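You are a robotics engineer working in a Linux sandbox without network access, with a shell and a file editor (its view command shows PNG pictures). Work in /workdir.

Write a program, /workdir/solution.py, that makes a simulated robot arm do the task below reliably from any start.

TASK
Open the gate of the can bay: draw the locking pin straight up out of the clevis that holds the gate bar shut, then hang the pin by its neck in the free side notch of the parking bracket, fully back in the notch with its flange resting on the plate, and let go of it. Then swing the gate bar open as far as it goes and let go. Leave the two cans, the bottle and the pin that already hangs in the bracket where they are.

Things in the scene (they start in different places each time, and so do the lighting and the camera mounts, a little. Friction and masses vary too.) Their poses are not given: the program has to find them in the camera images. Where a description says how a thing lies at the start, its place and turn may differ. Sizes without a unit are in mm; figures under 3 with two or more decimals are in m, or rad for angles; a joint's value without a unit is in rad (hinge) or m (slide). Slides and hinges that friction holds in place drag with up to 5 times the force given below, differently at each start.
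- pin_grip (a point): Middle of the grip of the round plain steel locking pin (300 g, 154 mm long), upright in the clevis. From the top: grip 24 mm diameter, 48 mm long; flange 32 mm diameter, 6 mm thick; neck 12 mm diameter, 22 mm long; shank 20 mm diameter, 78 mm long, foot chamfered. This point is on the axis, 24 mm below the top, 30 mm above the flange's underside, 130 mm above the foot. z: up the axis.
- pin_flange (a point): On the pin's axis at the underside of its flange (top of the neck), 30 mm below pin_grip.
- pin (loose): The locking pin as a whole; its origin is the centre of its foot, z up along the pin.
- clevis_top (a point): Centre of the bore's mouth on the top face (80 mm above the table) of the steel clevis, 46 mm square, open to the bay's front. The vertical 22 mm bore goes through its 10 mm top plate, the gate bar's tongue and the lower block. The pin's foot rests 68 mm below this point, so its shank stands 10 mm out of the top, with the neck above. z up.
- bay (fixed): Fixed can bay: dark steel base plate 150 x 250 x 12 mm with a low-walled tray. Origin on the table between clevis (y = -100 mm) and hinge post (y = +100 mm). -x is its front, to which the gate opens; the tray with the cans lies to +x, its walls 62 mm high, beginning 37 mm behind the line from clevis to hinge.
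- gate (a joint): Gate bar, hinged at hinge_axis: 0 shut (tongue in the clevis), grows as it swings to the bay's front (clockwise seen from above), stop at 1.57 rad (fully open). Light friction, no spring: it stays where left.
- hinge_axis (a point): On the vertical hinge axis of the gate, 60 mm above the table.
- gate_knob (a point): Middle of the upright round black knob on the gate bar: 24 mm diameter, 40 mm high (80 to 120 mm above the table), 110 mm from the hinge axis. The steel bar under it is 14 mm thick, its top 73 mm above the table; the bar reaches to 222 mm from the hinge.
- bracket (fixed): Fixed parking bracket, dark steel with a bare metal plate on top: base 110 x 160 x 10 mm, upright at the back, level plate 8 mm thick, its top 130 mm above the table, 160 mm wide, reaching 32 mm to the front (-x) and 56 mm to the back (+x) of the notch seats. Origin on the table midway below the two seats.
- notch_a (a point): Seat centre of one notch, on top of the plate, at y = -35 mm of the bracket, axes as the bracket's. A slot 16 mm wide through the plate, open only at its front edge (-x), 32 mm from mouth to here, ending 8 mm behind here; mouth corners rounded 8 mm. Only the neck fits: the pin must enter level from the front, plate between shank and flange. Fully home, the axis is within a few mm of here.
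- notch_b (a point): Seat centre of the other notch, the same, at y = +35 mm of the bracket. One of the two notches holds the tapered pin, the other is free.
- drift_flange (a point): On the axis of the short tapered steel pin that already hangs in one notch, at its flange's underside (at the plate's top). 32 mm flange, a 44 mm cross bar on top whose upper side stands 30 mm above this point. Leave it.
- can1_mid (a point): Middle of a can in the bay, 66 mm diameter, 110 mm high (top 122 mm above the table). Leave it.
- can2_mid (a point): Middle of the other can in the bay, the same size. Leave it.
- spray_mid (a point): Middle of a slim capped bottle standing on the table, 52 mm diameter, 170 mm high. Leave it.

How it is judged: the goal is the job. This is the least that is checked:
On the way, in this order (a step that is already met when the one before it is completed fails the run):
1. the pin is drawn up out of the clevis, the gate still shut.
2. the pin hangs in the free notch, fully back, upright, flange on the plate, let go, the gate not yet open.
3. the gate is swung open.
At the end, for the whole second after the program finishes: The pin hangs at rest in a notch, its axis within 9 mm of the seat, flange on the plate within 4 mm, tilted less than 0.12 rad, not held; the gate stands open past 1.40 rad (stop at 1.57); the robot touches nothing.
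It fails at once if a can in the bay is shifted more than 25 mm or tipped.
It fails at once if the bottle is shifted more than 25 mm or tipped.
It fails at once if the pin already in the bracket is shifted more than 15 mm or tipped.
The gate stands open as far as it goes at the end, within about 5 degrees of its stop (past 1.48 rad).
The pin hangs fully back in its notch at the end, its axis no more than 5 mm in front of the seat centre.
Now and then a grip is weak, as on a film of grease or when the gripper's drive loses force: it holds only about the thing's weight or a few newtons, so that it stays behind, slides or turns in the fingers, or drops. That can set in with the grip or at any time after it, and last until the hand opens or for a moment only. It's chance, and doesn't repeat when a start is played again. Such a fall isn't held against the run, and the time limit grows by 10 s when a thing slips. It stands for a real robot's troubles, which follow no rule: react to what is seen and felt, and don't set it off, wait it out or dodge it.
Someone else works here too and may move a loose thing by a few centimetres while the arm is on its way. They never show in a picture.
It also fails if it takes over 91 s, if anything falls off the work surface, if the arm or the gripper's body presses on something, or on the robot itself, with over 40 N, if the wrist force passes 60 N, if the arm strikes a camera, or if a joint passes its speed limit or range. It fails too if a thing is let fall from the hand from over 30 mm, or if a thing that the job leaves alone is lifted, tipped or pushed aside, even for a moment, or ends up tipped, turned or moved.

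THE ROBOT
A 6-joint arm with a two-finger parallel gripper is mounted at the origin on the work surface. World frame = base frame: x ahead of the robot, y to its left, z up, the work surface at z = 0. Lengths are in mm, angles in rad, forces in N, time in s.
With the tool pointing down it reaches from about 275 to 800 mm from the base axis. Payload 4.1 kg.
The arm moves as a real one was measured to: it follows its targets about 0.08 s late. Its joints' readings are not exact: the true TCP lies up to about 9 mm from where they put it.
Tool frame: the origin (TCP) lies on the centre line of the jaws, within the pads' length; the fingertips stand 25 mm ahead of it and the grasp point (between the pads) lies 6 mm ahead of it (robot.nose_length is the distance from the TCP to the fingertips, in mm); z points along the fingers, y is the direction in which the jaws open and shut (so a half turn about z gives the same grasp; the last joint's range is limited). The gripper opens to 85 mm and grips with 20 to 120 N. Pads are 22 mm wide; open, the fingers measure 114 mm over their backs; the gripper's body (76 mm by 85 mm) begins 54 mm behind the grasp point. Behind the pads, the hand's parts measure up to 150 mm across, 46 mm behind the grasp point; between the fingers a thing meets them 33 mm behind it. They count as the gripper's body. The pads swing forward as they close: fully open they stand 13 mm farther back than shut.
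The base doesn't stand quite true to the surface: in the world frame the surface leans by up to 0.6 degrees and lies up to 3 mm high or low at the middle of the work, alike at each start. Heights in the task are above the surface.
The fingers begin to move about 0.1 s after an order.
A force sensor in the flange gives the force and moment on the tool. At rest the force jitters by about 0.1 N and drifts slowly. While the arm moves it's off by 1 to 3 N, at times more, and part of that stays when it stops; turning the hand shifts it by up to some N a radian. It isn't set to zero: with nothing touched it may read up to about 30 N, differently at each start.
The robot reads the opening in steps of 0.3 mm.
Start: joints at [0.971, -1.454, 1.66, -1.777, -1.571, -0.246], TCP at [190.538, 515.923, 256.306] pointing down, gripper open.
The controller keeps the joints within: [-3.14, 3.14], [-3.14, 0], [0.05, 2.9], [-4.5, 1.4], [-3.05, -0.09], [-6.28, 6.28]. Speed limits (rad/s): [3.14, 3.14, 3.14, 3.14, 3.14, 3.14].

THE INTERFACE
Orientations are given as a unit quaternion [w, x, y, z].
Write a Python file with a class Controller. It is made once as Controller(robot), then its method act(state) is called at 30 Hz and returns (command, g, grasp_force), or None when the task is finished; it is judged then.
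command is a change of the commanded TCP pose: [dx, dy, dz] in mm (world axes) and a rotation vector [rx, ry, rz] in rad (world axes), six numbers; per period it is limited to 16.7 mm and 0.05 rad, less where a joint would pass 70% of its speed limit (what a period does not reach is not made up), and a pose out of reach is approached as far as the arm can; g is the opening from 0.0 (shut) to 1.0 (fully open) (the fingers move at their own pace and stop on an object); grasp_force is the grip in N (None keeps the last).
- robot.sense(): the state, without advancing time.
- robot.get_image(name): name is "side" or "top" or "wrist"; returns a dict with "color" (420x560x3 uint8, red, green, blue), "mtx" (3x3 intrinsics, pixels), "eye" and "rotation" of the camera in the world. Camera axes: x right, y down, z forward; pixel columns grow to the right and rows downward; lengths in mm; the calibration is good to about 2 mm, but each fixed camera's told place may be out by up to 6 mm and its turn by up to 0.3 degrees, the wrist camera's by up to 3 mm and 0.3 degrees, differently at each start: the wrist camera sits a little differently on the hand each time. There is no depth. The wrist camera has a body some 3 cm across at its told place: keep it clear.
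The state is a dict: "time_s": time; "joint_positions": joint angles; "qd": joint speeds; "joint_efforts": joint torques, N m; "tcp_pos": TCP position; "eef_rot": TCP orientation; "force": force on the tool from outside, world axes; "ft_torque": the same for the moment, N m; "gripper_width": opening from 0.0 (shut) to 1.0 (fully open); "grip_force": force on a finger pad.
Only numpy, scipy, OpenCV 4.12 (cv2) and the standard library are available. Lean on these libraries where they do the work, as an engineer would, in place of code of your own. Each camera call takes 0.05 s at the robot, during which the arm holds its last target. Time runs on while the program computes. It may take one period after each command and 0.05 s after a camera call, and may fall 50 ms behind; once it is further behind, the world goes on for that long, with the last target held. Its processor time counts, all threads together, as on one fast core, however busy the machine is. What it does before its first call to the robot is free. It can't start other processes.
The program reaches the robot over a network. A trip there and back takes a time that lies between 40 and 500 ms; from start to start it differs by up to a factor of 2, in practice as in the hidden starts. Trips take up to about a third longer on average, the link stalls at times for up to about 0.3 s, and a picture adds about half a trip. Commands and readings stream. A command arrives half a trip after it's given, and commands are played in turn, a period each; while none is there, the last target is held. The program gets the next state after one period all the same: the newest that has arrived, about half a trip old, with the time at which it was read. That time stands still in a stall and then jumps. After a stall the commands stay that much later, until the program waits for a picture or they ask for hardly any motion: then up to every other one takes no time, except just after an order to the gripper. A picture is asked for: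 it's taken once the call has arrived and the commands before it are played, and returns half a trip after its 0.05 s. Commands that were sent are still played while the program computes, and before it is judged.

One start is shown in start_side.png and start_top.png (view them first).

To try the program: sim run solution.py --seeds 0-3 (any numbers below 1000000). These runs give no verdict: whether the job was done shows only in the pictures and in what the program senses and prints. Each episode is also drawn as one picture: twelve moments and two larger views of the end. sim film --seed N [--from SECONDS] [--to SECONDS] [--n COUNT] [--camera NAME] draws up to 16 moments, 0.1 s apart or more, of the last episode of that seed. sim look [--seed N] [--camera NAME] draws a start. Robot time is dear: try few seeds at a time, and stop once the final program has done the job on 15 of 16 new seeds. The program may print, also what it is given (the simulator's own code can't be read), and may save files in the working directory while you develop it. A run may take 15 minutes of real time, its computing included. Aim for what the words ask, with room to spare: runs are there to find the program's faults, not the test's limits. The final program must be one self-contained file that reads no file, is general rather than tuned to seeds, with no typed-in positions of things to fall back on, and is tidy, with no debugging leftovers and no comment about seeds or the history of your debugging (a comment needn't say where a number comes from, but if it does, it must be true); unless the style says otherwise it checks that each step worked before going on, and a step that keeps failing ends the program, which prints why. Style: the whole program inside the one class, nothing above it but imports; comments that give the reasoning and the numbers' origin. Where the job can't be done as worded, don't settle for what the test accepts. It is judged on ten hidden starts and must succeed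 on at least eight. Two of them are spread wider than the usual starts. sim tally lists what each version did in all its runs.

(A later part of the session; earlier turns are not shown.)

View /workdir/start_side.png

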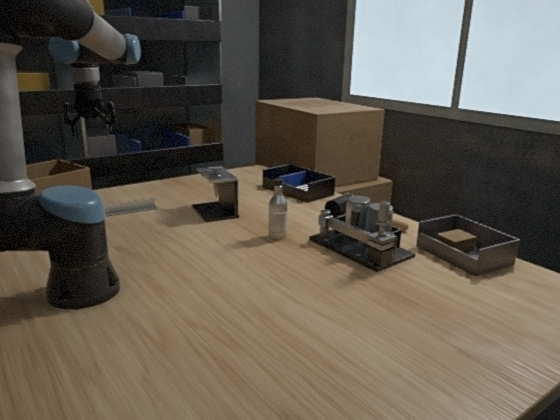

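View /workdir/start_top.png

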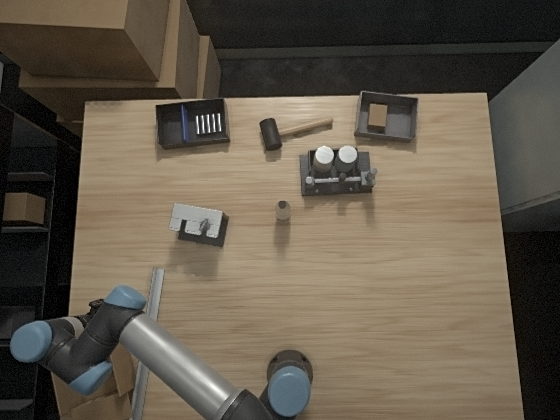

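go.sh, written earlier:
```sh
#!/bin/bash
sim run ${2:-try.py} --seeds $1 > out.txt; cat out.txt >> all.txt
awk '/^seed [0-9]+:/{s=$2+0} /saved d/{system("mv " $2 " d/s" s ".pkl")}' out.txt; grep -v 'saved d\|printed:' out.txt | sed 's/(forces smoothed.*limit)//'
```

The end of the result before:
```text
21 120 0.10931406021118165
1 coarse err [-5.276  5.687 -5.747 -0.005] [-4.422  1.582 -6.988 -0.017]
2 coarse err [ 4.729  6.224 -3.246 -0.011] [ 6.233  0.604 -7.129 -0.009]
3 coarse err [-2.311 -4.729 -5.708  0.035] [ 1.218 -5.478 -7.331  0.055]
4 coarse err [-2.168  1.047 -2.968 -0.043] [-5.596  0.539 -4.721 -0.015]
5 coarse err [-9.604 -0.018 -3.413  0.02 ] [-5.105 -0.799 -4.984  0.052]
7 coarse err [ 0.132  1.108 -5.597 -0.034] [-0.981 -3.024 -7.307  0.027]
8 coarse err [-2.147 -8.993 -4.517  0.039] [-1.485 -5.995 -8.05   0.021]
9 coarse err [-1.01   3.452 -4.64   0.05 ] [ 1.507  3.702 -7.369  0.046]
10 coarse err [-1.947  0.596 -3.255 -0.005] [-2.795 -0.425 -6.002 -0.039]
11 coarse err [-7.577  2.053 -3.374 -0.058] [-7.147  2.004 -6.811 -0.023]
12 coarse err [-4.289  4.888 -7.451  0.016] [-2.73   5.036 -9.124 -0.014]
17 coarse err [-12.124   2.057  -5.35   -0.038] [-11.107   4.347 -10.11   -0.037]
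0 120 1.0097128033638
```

```bash
cd /workdir; md5sum solution.py; ./go.sh 200-203 solution.py; ./go.sh 204-207 solution.py
```

```bash
cd /workdir; sed -n '305,545p' solution.py; awk 'length>120{print FILENAME":"FNR": "length}' solution.py; wc -l solution.py
```

```text
2b60d55dacf3a85b495768cf880f74dc  solution.py
seed 200: ran (38.99 s, 2.95 s of it while the program computed)
  peaks : {'wrist_N': 17.41, 'joint_speed': 0.28}
    The pin hangs in the notch, +1.9 mm from the seat (+ is back).
    The gate stands at 1.59 rad.
seed 201: ran (38.71 s, 2.99 s of it while the program computed)
  peaks : {'wrist_N': 17.73, 'joint_speed': 0.3}
    The pin hangs in the notch, +1.7 mm from the seat (+ is back).
    The gate stands at 1.58 rad.
seed 202: ran (40.38 s, 3.08 s of it while the program computed)
  peaks : {'wrist_N': 17.65, 'joint_speed': 0.46}
    The pin hangs in the notch, +2.2 mm from the seat (+ is back).
    The gate stands at 1.58 rad.
seed 203: ran (39.92 s, 2.92 s of it while the program computed)
  peaks : {'wrist_N': 21.9, 'joint_speed': 0.26}
    The pin hangs in the notch, +0.4 mm from the seat (+ is back).
    The gate stands at 1.58 rad.
seed 200 drawn, picture: /workdir/pics/film_26_200.png
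seed 201 drawn, picture: /workdir/pics/film_26_201.png
seed 202 drawn, picture: /workdir/pics/film_26_202.png
seed 203 drawn, picture: /workdir/pics/film_26_203.png
4 run
seed 204: ran (41.29 s, 3.03 s of it while the program computed)
  peaks : {'wrist_N': 16.18, 'joint_speed': 0.36}
    The pin hangs in the notch, +2.1 mm from the seat (+ is back).
    The gate stands at 1.59 rad.
seed 205: ran (38.33 s, 3.01 s of it while the program computed)
  peaks : {'wrist_N': 21.8, 'joint_speed': 0.27}
    The pin hangs in the notch, +1.3 mm from the seat (+ is back).
    The gate stands at 1.58 rad.
seed 206: ran (41.98 s, 2.92 s of it while the program computed)
  peaks : {'wrist_N': 19.39, 'joint_speed': 0.34}
    The pin hangs in the notch, +1.7 mm from the seat (+ is back).
    The gate stands at 1.58 rad.
seed 207: ran (40.31 s, 3.12 s of it while the program computed)
  peaks : {'wrist_N': 17.98, 'joint_speed': 0.28}
    The pin hangs in the notch, +1.4 mm from the seat (+ is back).
    The gate stands at 1.59 rad.
seed 204 drawn, picture: /workdir/pics/film_30_204.png
seed 205 drawn, picture: /workdir/pics/film_30_205.png
seed 206 drawn, picture: /workdir/pics/film_30_206.png
seed 207 drawn, picture: /workdir/pics/film_30_207.png
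4 run
```

```text
        return (yield from self.inspect_lying_pin(goal, goal_yaw))

    def has_room(self, grasp, yaw, tilt):
        """Whether the hand can come straight down to a grasp, its wrist within the sheet's reach."""
        rot, tcp = self.attitude(yaw, tilt), self.tcp_for(grasp, yaw, tilt)
        wrist = tcp - rot.apply([0, 0, self.WRIST_BEHIND])
        if not 275 < np.hypot(*wrist[:2]) < 780:
            return False
        hand = tcp + rot.apply(self.hand_points())
        return self.clearance(hand).min() > 6  # obstacles count as solid down to the table

    # ------------------------------------------------------------------ handling the gate

    def swing_gate(self, angle):
        """Take the knob with the jaws along the bar, away from the cans, and turn with the gate."""
        hinge = self.place(self.bay, (0, 100, 0))
        # Grasp point 110 mm up: the fingertips stay 11 mm above the foot of the knob.
        yield from self.grip(self.knob(angle, 110), self.bay[3] - angle, 0.0, run_in=45, squeeze=25)
        sweep = max(self.GATE_STOP - 0.05 - angle, 0)  # the last 5 mm of the knob's arc go by touch
        for share in np.diff(self.ease(np.pi / 2 * sweep / 0.7)):
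            drag, radial = self.pad_force()
            if np.hypot(drag, radial) > 25:  # the hinge's friction measured under 5 N
                raise self.Retry("the gate resists")
            arm = self.pos - hinge
            arc = Rotation.from_euler("z", -share * sweep).apply(arm) - arm
            # The hinge sets the knob's radius and height, so the hand gives way in both.
            give = self.give_way(radial) * self.rot.apply([0, 1, 0]) + self.comply([self.UP])
            yield from self.step(arc + give, -share * sweep)
        yield from self.settle()
        drag = max(self.pad_force()[0], 0)
        ahead = -self.heading(self.yaw)
        if (yield from self.touch(ahead, 14, lambda: self.pad_force()[0] > drag + 6, curl=-1 / 110)):
            yield from self.move(self.state["tcp_pos"] - 0.3 * ahead)

    def knob(self, angle, z):
        return self.place(self.bay, (-110 * np.sin(angle), 100 - 110 * np.cos(angle), z))

    # ------------------------------------------------------------------ going to look

    def look(self, camera="wrist"):
        yield from self.settle()
        return self.prepare(self.robot.get_image(camera))

    def inspect_bracket(self, y, doubt=4):
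        """Measure the bracket from where the fingers hide none of its plate; return the picture."""
        yield from self.move(self.place(self.bracket, (-25, y, self.TRAVEL_Z)), self.bracket[3])
        for _ in range(self.TRIES):
            view = yield from self.look()
            pose, quality = self.locate(view, self.bracket_edges(), self.bracket, doubt)
            if quality > 0.55:  # true fits measured 0.75 or more
                self.bracket = pose
                return view
            doubt += 8
        raise self.Failure("the wrist camera cannot make out the bracket")

    def inspect_bay(self, viewpoint, doubt=4):
        """Measure the bay, its gate still shut, from a point in its frame; return the picture."""
        yield from self.move(self.place(self.bay, viewpoint), self.bay[3])
        for _ in range(self.TRIES):
            view = yield from self.look()
            pose, quality = self.locate(view, self.bay_edges(0), self.bay, doubt)
            if quality > 0.45:  # true fits measured 0.6 or more; the cans hide part of the base
                self.bay = pose
                return view
            doubt += 8
        raise self.Failure("the wrist camera cannot make out the bay")

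    def inspect_clevis(self):
        """The pin's flange if it is in the clevis. Glare can hide steel, so None takes two views."""
        for viewpoint in ((0, -100, 208), (-25, -80, 220)):  # fingertips 17 mm or more over the pin
            view = yield from self.inspect_bay(viewpoint)
            flange = self.find_upright_pin(view, self.bay, range(-2, 3), -100, 112)
            if flange is not None:
                break
        return flange

    def inspect_notch(self):
        """The pin's flange if it hangs anywhere along the free slot; None again takes two views."""
        for y in (self.notch_y, 0):
            view = yield from self.inspect_bracket(y)
            flange = self.find_upright_pin(view, self.bracket, range(-28, 4), self.notch_y, self.PLATE_Z)
            if flange is not None:
                break
        return flange

    def inspect_held_pin(self):
        """Measure pin and bracket in one picture, so that the camera's own error cancels."""
        view = yield from self.look()
        self.measure_held_pin(view)
        pose, quality = self.locate(view, self.bracket_edges(), self.bracket)
        if quality > 0.7:  # otherwise too much of it is hidden and the last fit stands
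            self.bracket = pose

    def inspect_lying_pin(self, middle, yaw):
        """Measure the lying pin from above until two pictures agree that it has stopped rolling."""
        facing = np.arctan2(middle[1], middle[0])
        radius = np.clip(np.hypot(*middle[:2]) - 20, 290, 780)
        yield from self.circle_to(radius * self.heading(facing) + self.TRAVEL_Z * self.UP, facing)
        for _ in range(3 * self.TRIES):
            before = middle
            middle, yaw = self.find_lying_pin((yield from self.look()), middle, yaw)
            if np.linalg.norm(middle - before) < 1.5:
                return middle, yaw % (2 * np.pi)
        raise self.Retry("the fallen pin does not come to rest")

    def inspect_gate(self, expected):
        """Measure the bay and the gate's angle from above the place where the knob should be."""
        yield from self.move(self.knob(expected, self.TRAVEL_Z - 15), self.bay[3] - expected)
        view = yield from self.look()

        def model(params):
            return self.place(params, self.bay_edges(params[4]))

        start = self.search(view, model, [np.r_[self.bay, a] for a in np.arange(0, 1.62, 0.01)])
        params, quality = self.fit(view, model, start, (5, 5, 5, 0.02, 0.1))
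        if quality < 0.4:
            raise self.Failure("the wrist camera cannot make out the gate")
        self.bay = params[:4]
        return params[4]

    # ------------------------------------------------------------------ moving and feeling

    def step(self, shift=0.0, turn=0.0, lean=0.0):
        """One period. The commanded pose is the sum of the commands sent so far."""
        if self.holding and self.width() < 16:  # the thinnest part gripped is the 20 mm shank
            self.holding = False
            raise self.Retry("it slipped out of the fingers")
        self.yaw, self.tilt = self.yaw + turn, self.tilt + lean
        pos, rot = self.pos + shift, self.attitude(self.yaw, self.tilt)
        command = np.r_[pos - self.pos, (rot * self.rot.inv()).as_rotvec()]
        self.pos, self.rot = pos, rot
        yield command, self.opening, self.squeeze

    def ease(self, seconds):
        """Progress from 0 to 1 per period along a half cosine; its peak rate is pi / 2 of the mean."""
        return (1 - np.cos(np.linspace(0, np.pi, int(seconds / self.DT) + 3))) / 2

    def move(self, target, yaw=None, tilt=None, speed=400, via=(), limit=np.inf, soft=(), stop=None):
        """Move smoothly, giving way along the soft axes. False if the force limit or stop() ends it."""
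        angles = np.array([0 if yaw is None else yaw - self.yaw, 0 if tilt is None else tilt - self.tilt])
        points = [self.pos, *via, target]
        length = 20 * np.linalg.norm(np.diff(self.curve(points, np.linspace(0, 1, 21)), axis=0), axis=1).max()
        # 400 mm/s and 1.3 rad/s stay under the interface's 500 and 1.5; at most 1.2 m/s^2.
        seconds = max(np.pi / 2 * np.hypot(length / speed, np.linalg.norm(angles) / 1.3),
                      np.pi * np.sqrt(length / 2400))
        progress = self.ease(seconds)
        for shift, share in zip(np.diff(self.curve(points, progress), axis=0), np.diff(progress)):
            if np.linalg.norm(self.force()) > limit or (stop and stop()):
                return False
            yield from self.step(shift + self.comply(soft), *(share * angles))
        return True

    def circle_to(self, target, yaw):
        """Move on an arc about the base, where a straight line could cut inside the arm's reach."""
        a, b = (np.arctan2(p[1], p[0]) for p in (self.pos, target))
        radius = (np.hypot(*self.pos[:2]) + np.hypot(*target[:2])) / 2 / np.cos((a - b) / 2)
        corner = radius * self.heading((a + b) / 2) + max(self.pos[2], target[2]) * self.UP
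        yield from self.move(target, yaw, via=[corner])

    def touch(self, direction, distance, felt, curl=0.0):
        """Creep at 6 mm/s, turning by curl per mm. Tell whether felt() came true within the distance."""
        start = self.pos
        for _ in range(int(distance / 2 / self.DT)):
            if felt():
                return True
            reached, sent = (self.state["tcp_pos"] - start) @ direction, (self.pos - start) @ direction
            if reached > distance - 0.3:
                break
            # Contacts measured about 12 N/mm: never run far ahead of the readings, even in a stall.
            advance = 0.2 if sent < min(distance, reached + 1.5) else 0.0
            yield from self.step(advance * direction, advance * curl)
        return False

    def settle(self):
        """Hold still until the late readings show that the arm has arrived."""
        for _ in range(40):
            yield from self.step()
            error = np.linalg.norm(self.state["tcp_pos"] - self.pos)
            if error < 1.0 and np.abs(self.state["qd"]).max() < 0.01:
                return
        if error > 30:
            raise self.Failure("the arm does not reach its target")
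        # The controller has cut a command short, and does not make that up: go on from here.
        self.pos, self.rot = self.state["tcp_pos"], self.rotation(self.state["eef_rot"])

    def grip(self, spot, yaw, tilt, run_in, squeeze):
        """Come straight down on a round part, 20 to 24 mm thick, and close on it."""
        target = self.tcp_for(spot, yaw, tilt)
        yield from self.move(np.r_[target[:2], self.pos[2]], yaw, tilt)
        yield from self.move(target + run_in * self.UP)
        yield from self.tare()
        if not (yield from self.move(target, speed=70, limit=10)):
            raise self.Retry("the fingers met something on the way down")
        yield from self.tare()
        # Close gently and let the part centre the hand before squeezing.
        self.opening, self.squeeze = 0.0, 20.0
        jaws, gripped = [self.rot.apply([0, 1, 0])], 0
        for _ in range(45):
            yield from self.step(self.comply(jaws))
            gripped += self.width() < 26
            if gripped == 4:
                self.squeeze = squeeze
            if gripped == 12:
                break
        if not 16 < self.width() < 27:  # the pads were measured to give up to 2 mm
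            raise self.Retry(f"the fingers missed and closed to {self.width():.0f} mm")
        self.holding = True

    def let_go(self):
        """Open the fingers, rise clear of everything and point straight down."""
        self.holding = False
        yield from self.settle()
        self.opening = self.AJAR
        for _ in range(45):
            yield from self.step()
            if self.width() > 85 * self.AJAR - 3:
                break
        else:
            raise self.Failure("the gripper does not open")
        yield from self.move(np.r_[self.pos[:2], max(self.pos[2], self.TRAVEL_Z)], speed=250)
        yield from self.move(self.pos, tilt=0.0)

    def grip_is_weak(self):
        """A sound grip measured about the force ordered, one that lost the pin a tenth of it."""
        return self.state["grip_force"] < 0.2 * self.squeeze

    def width(self):
        return 85 * self.state["gripper_width"]

    def wrench(self):
        """Force and moment in the tool frame, where the sensor's offset is nearly constant."""
        return self.rotation(self.state["eef_rot"]).inv().apply([self.state["force"], self.state["ft_torque"]])

    def tare(self):
        yield from self.settle()
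        readings = []
        for _ in range(3):
            yield from self.step()
            readings.append(self.wrench())
        self.bias = np.mean(readings, axis=0)

solution.py:794: 121
915 solution.py
```

```bash
cd /workdir; ./go.sh 208-211 solution.py; ./go.sh 212-215 solution.py; python3 -c "
import cv2,glob,numpy as np
I=[]
for s in range(200,216):
    i=cv2.imread(sorted(glob.glob(f'pics/film_*_{s}.png'))[-1])[800:1000,720:1060]
    i=cv2.resize(i,None,fx=1.4,fy=1.4,interpolation=cv2.INTER_CUBIC);cv2.putText(i,str(s),(400,270),0,.8,(0,0,255),2);I.append(i)
cv2.imwrite('m.png',np.vstack([np.hstack(I[k:k+4]) for k in range(0,16,4)]))"
```

View /workdir/m.png

```text
seed 208: ran (39.76 s, 2.87 s of it while the program computed)
  peaks : {'wrist_N': 21.03, 'joint_speed': 0.41}
    The pin hangs in the notch, +1.3 mm from the seat (+ is back).
    The gate stands at 1.58 rad.
seed 209: ran (38.42 s, 3.1 s of it while the program computed)
  peaks : {'wrist_N': 18.56, 'joint_speed': 0.3}
    The pin hangs in the notch, +1.5 mm from the seat (+ is back).
    The gate stands at 1.59 rad.
seed 210: ran (40.96 s, 3.12 s of it while the program computed)
  peaks : {'wrist_N': 11.56, 'joint_speed': 0.28}
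    The pin hangs in the notch, +1.9 mm from the seat (+ is back).
    The gate stands at 1.60 rad.
seed 211: ran (40.34 s, 2.53 s of it while the program computed)
  peaks : {'wrist_N': 16.06, 'joint_speed': 0.34}
    The pin hangs in the notch, +1.3 mm from the seat (+ is back).
    The gate stands at 1.59 rad.
seed 208 drawn, picture: /workdir/pics/film_34_208.png
seed 209 drawn, picture: /workdir/pics/film_34_209.png
seed 210 drawn, picture: /workdir/pics/film_34_210.png
seed 211 drawn, picture: /workdir/pics/film_34_211.png
4 run
seed 212: ran (41.65 s, 3.42 s of it while the program computed)
  peaks : {'wrist_N': 14.51, 'joint_speed': 0.29}
    The pin hangs in the notch, +2.2 mm from the seat (+ is back).
    The gate stands at 1.59 rad.
seed 213: ran (39.3 s, 3.09 s of it while the program computed)
  peaks : {'wrist_N': 16.17, 'joint_speed': 0.33}
    The pin hangs in the notch, +0.9 mm from the seat (+ is back).
    The gate stands at 1.59 rad.
seed 214: ran (40.11 s, 3.06 s of it while the program computed)
  peaks : {'wrist_N': 16.34, 'joint_speed': 0.31}
    The pin hangs in the notch, +1.7 mm from the seat (+ is back).
    The gate stands at 1.58 rad.
seed 215: ran (37.88 s, 3.07 s of it while the program computed)
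  peaks : {'wrist_N': 17.55, 'joint_speed': 0.3}
    The pin hangs in the notch, +2.4 mm from the seat (+ is back).
    The gate stands at 1.59 rad.
seed 212 drawn, picture: /workdir/pics/film_38_212.png
seed 213 drawn, picture: /workdir/pics/film_38_213.png
seed 214 drawn, picture: /workdir/pics/film_38_214.png
seed 215 drawn, picture: /workdir/pics/film_38_215.png
4 run
```

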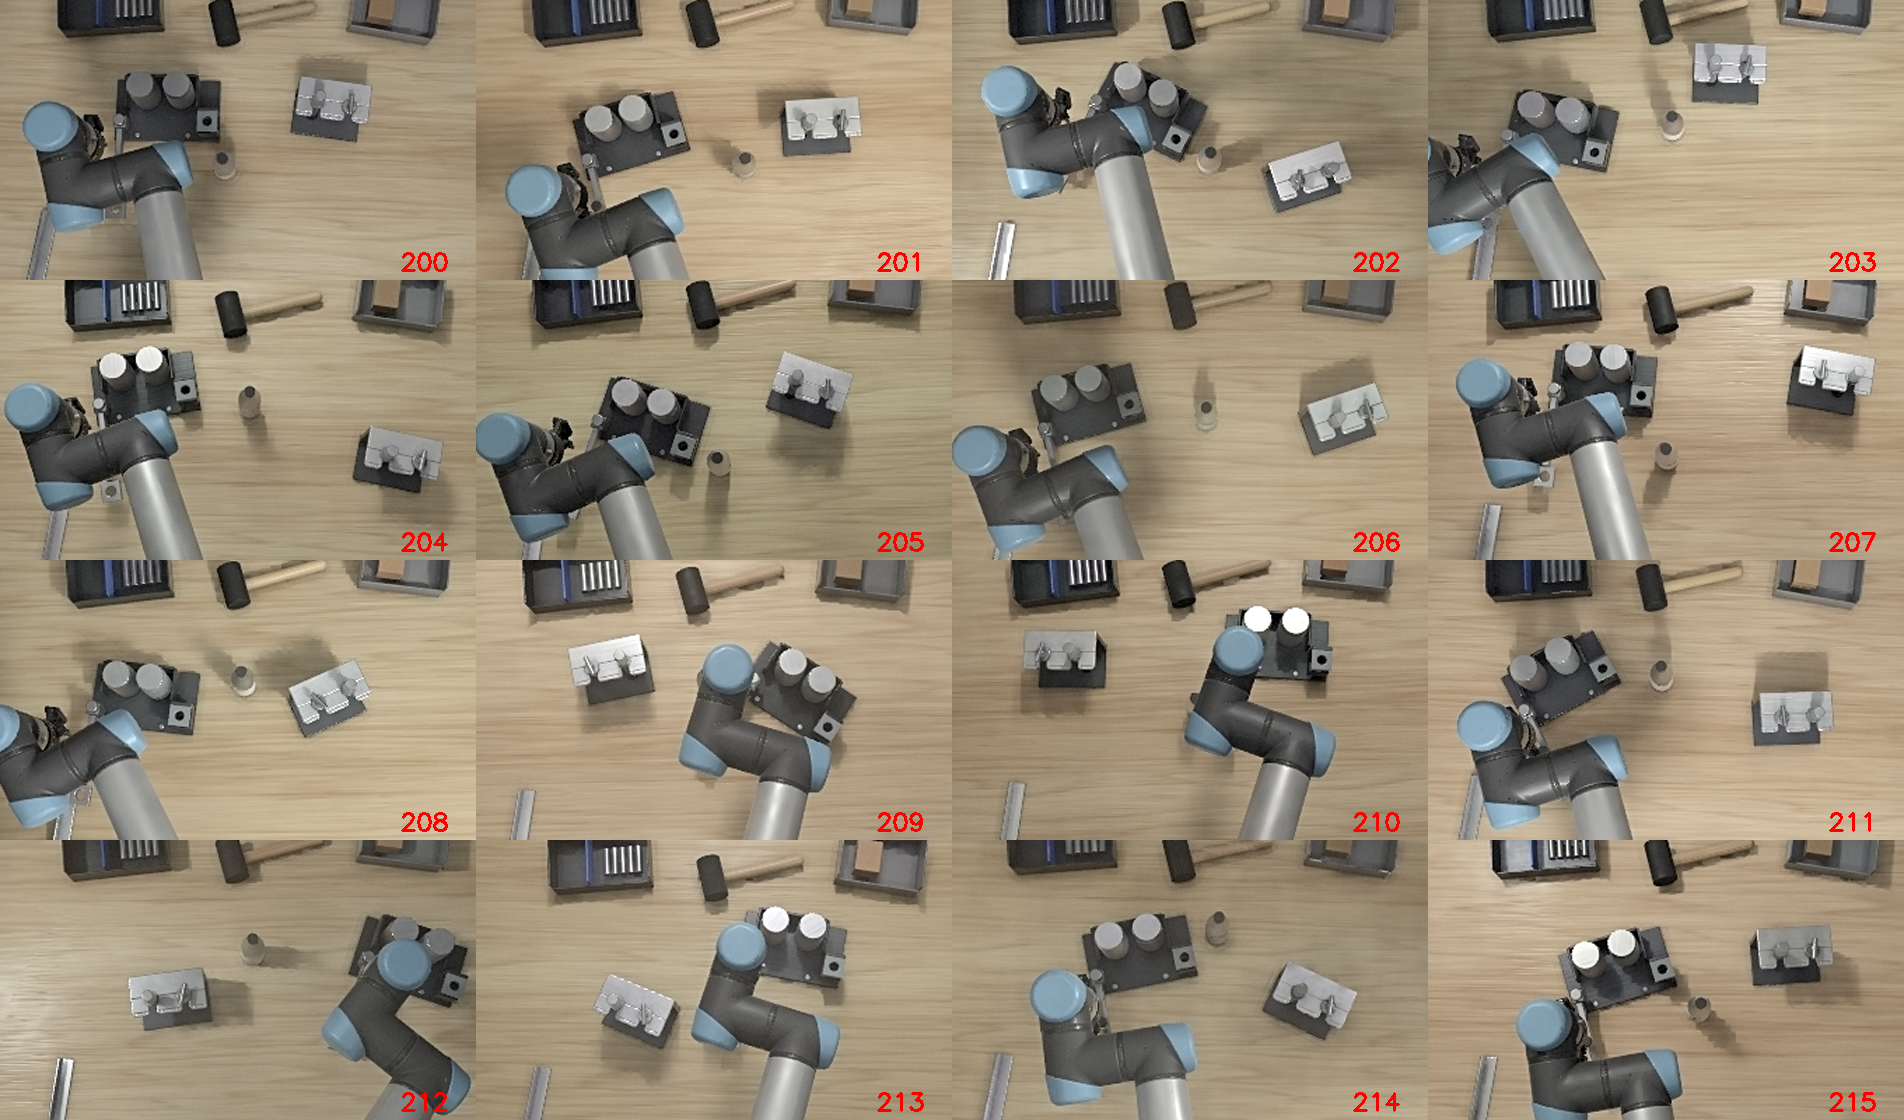

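```bash
cd /workdir; python3 -c "
import cv2,glob,numpy as np
I=[]
F=lambda s:cv2.imread(sorted(glob.glob(f'pics/film_*_{s}.png'))[-1])
for s,c in [(s,np.s_[675:,:600]) for s in range(200,216)]+[(s,np.s_[450:675,900:]) for s in (209,210,213,212)]:
    i=cv2.resize(F(s)[c],(440,330),interpolation=cv2.INTER_CUBIC);cv2.putText(i,str(s),(370,25),0,.8,(0,0,255),2);I.append(i)
cv2.imwrite('m.png',np.vstack([np.hstack(I[k:k+4]) for k in range(0,20,4)]))"; md5sum solution.py; sim tally; grep -n -i 'seed\|debug\|pickle\|open(' solution.py
```

View /workdir/m.png

```text
2b60d55dacf3a85b495768cf880f74dc  solution.py
version 1, p0.py: 2 runs, on seeds 0-1; peak wrist force 0 N, highest fall 0 mm, largest shift of a thing to be left alone 0 mm
version 2, p1.py: 1 runs, on seeds 0; peak wrist force 2 N, highest fall 0 mm, largest shift of a thing to be left alone 0 mm
version 3, try.py: 2 runs, on seeds 0-1; peak wrist force 41 N, highest fall 0 mm, largest shift of a thing to be left alone 0 mm
version 4, try.py: 4 runs, on seeds 1-4; peak wrist force 30 N, highest fall 0 mm, largest shift of a thing to be left alone 0 mm
version 5, try.py: 1 runs, on seeds 5; peak wrist force 23 N, highest fall 68 mm, largest shift of a thing to be left alone 0 mm
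version 6, try.py: 2 runs, on seeds 7-8; peak wrist force 15 N, highest fall 174 mm, largest shift of a thing to be left alone 0 mm
version 7, try.py: 2 runs, on seeds 9-10; peak wrist force 18 N, highest fall 19 mm, largest shift of a thing to be left alone 0 mm
version 8, try.py: 1 runs, on seeds 11; peak wrist force 13 N, highest fall 6 mm, largest shift of a thing to be left alone 0 mm
version 9, try.py: 2 runs, on seeds 4,17; peak wrist force 19 N, highest fall 21 mm, largest shift of a thing to be left alone 0 mm
version 10, try.py: 1 runs, on seeds 12; peak wrist force 18 N, highest fall 2 mm, largest shift of a thing to be left alone 0 mm
version 11, solution.py: 4 runs, on seeds 100-103; peak wrist force 20 N, highest fall 0 mm, largest shift of a thing to be left alone 0 mm
version 12, solution.py as it stands: 16 runs, on seeds 200-215; peak wrist force 22 N, highest fall 0 mm, largest shift of a thing to be left alone 0 mm
```

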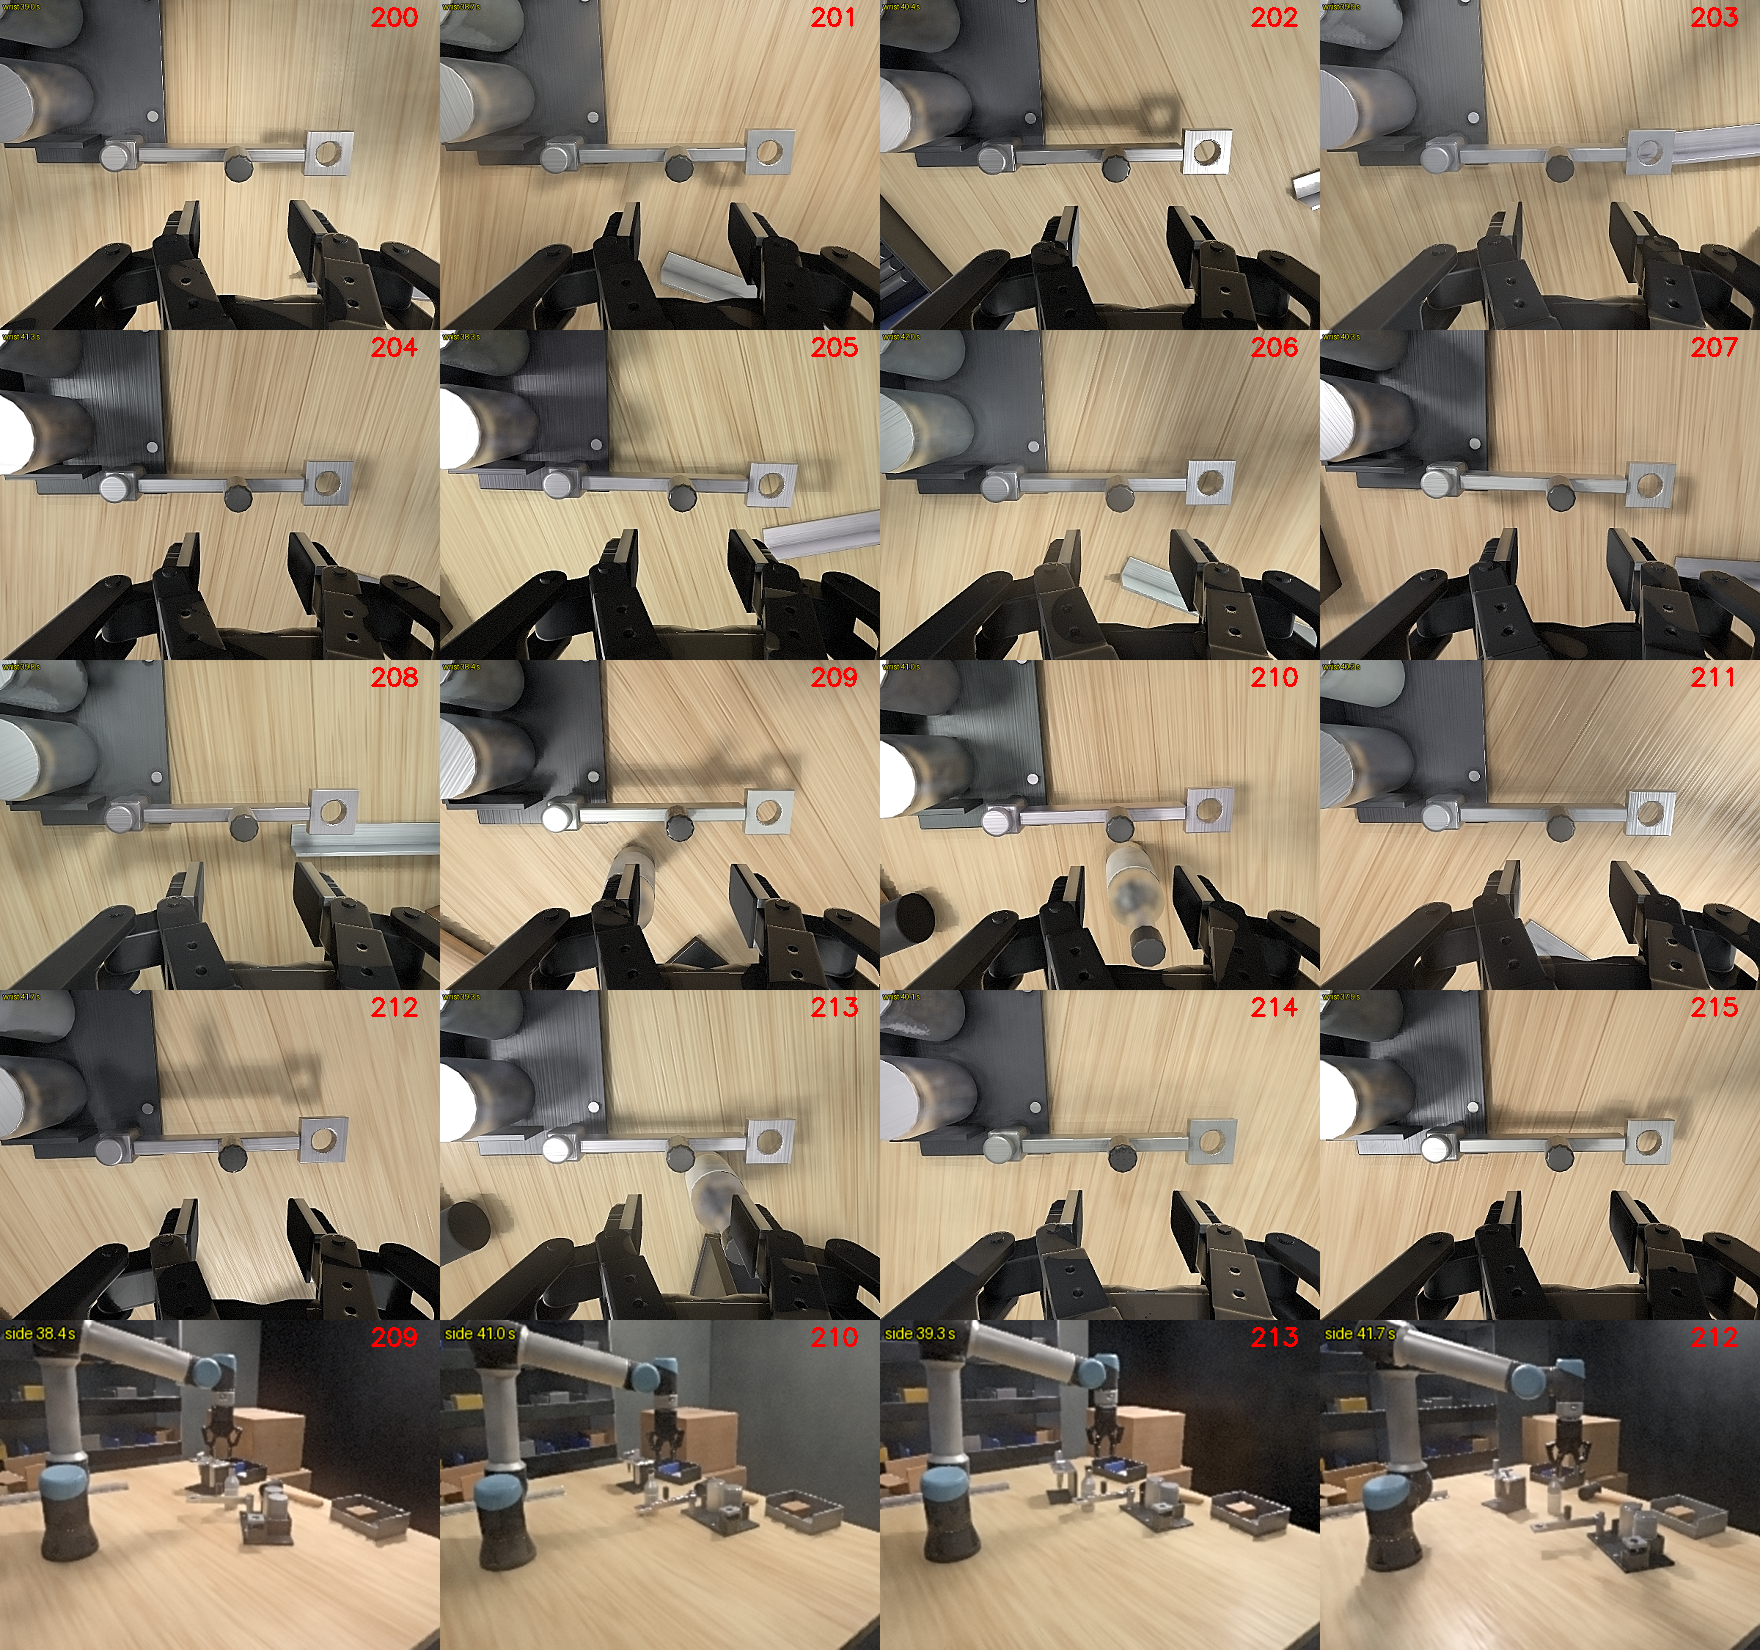

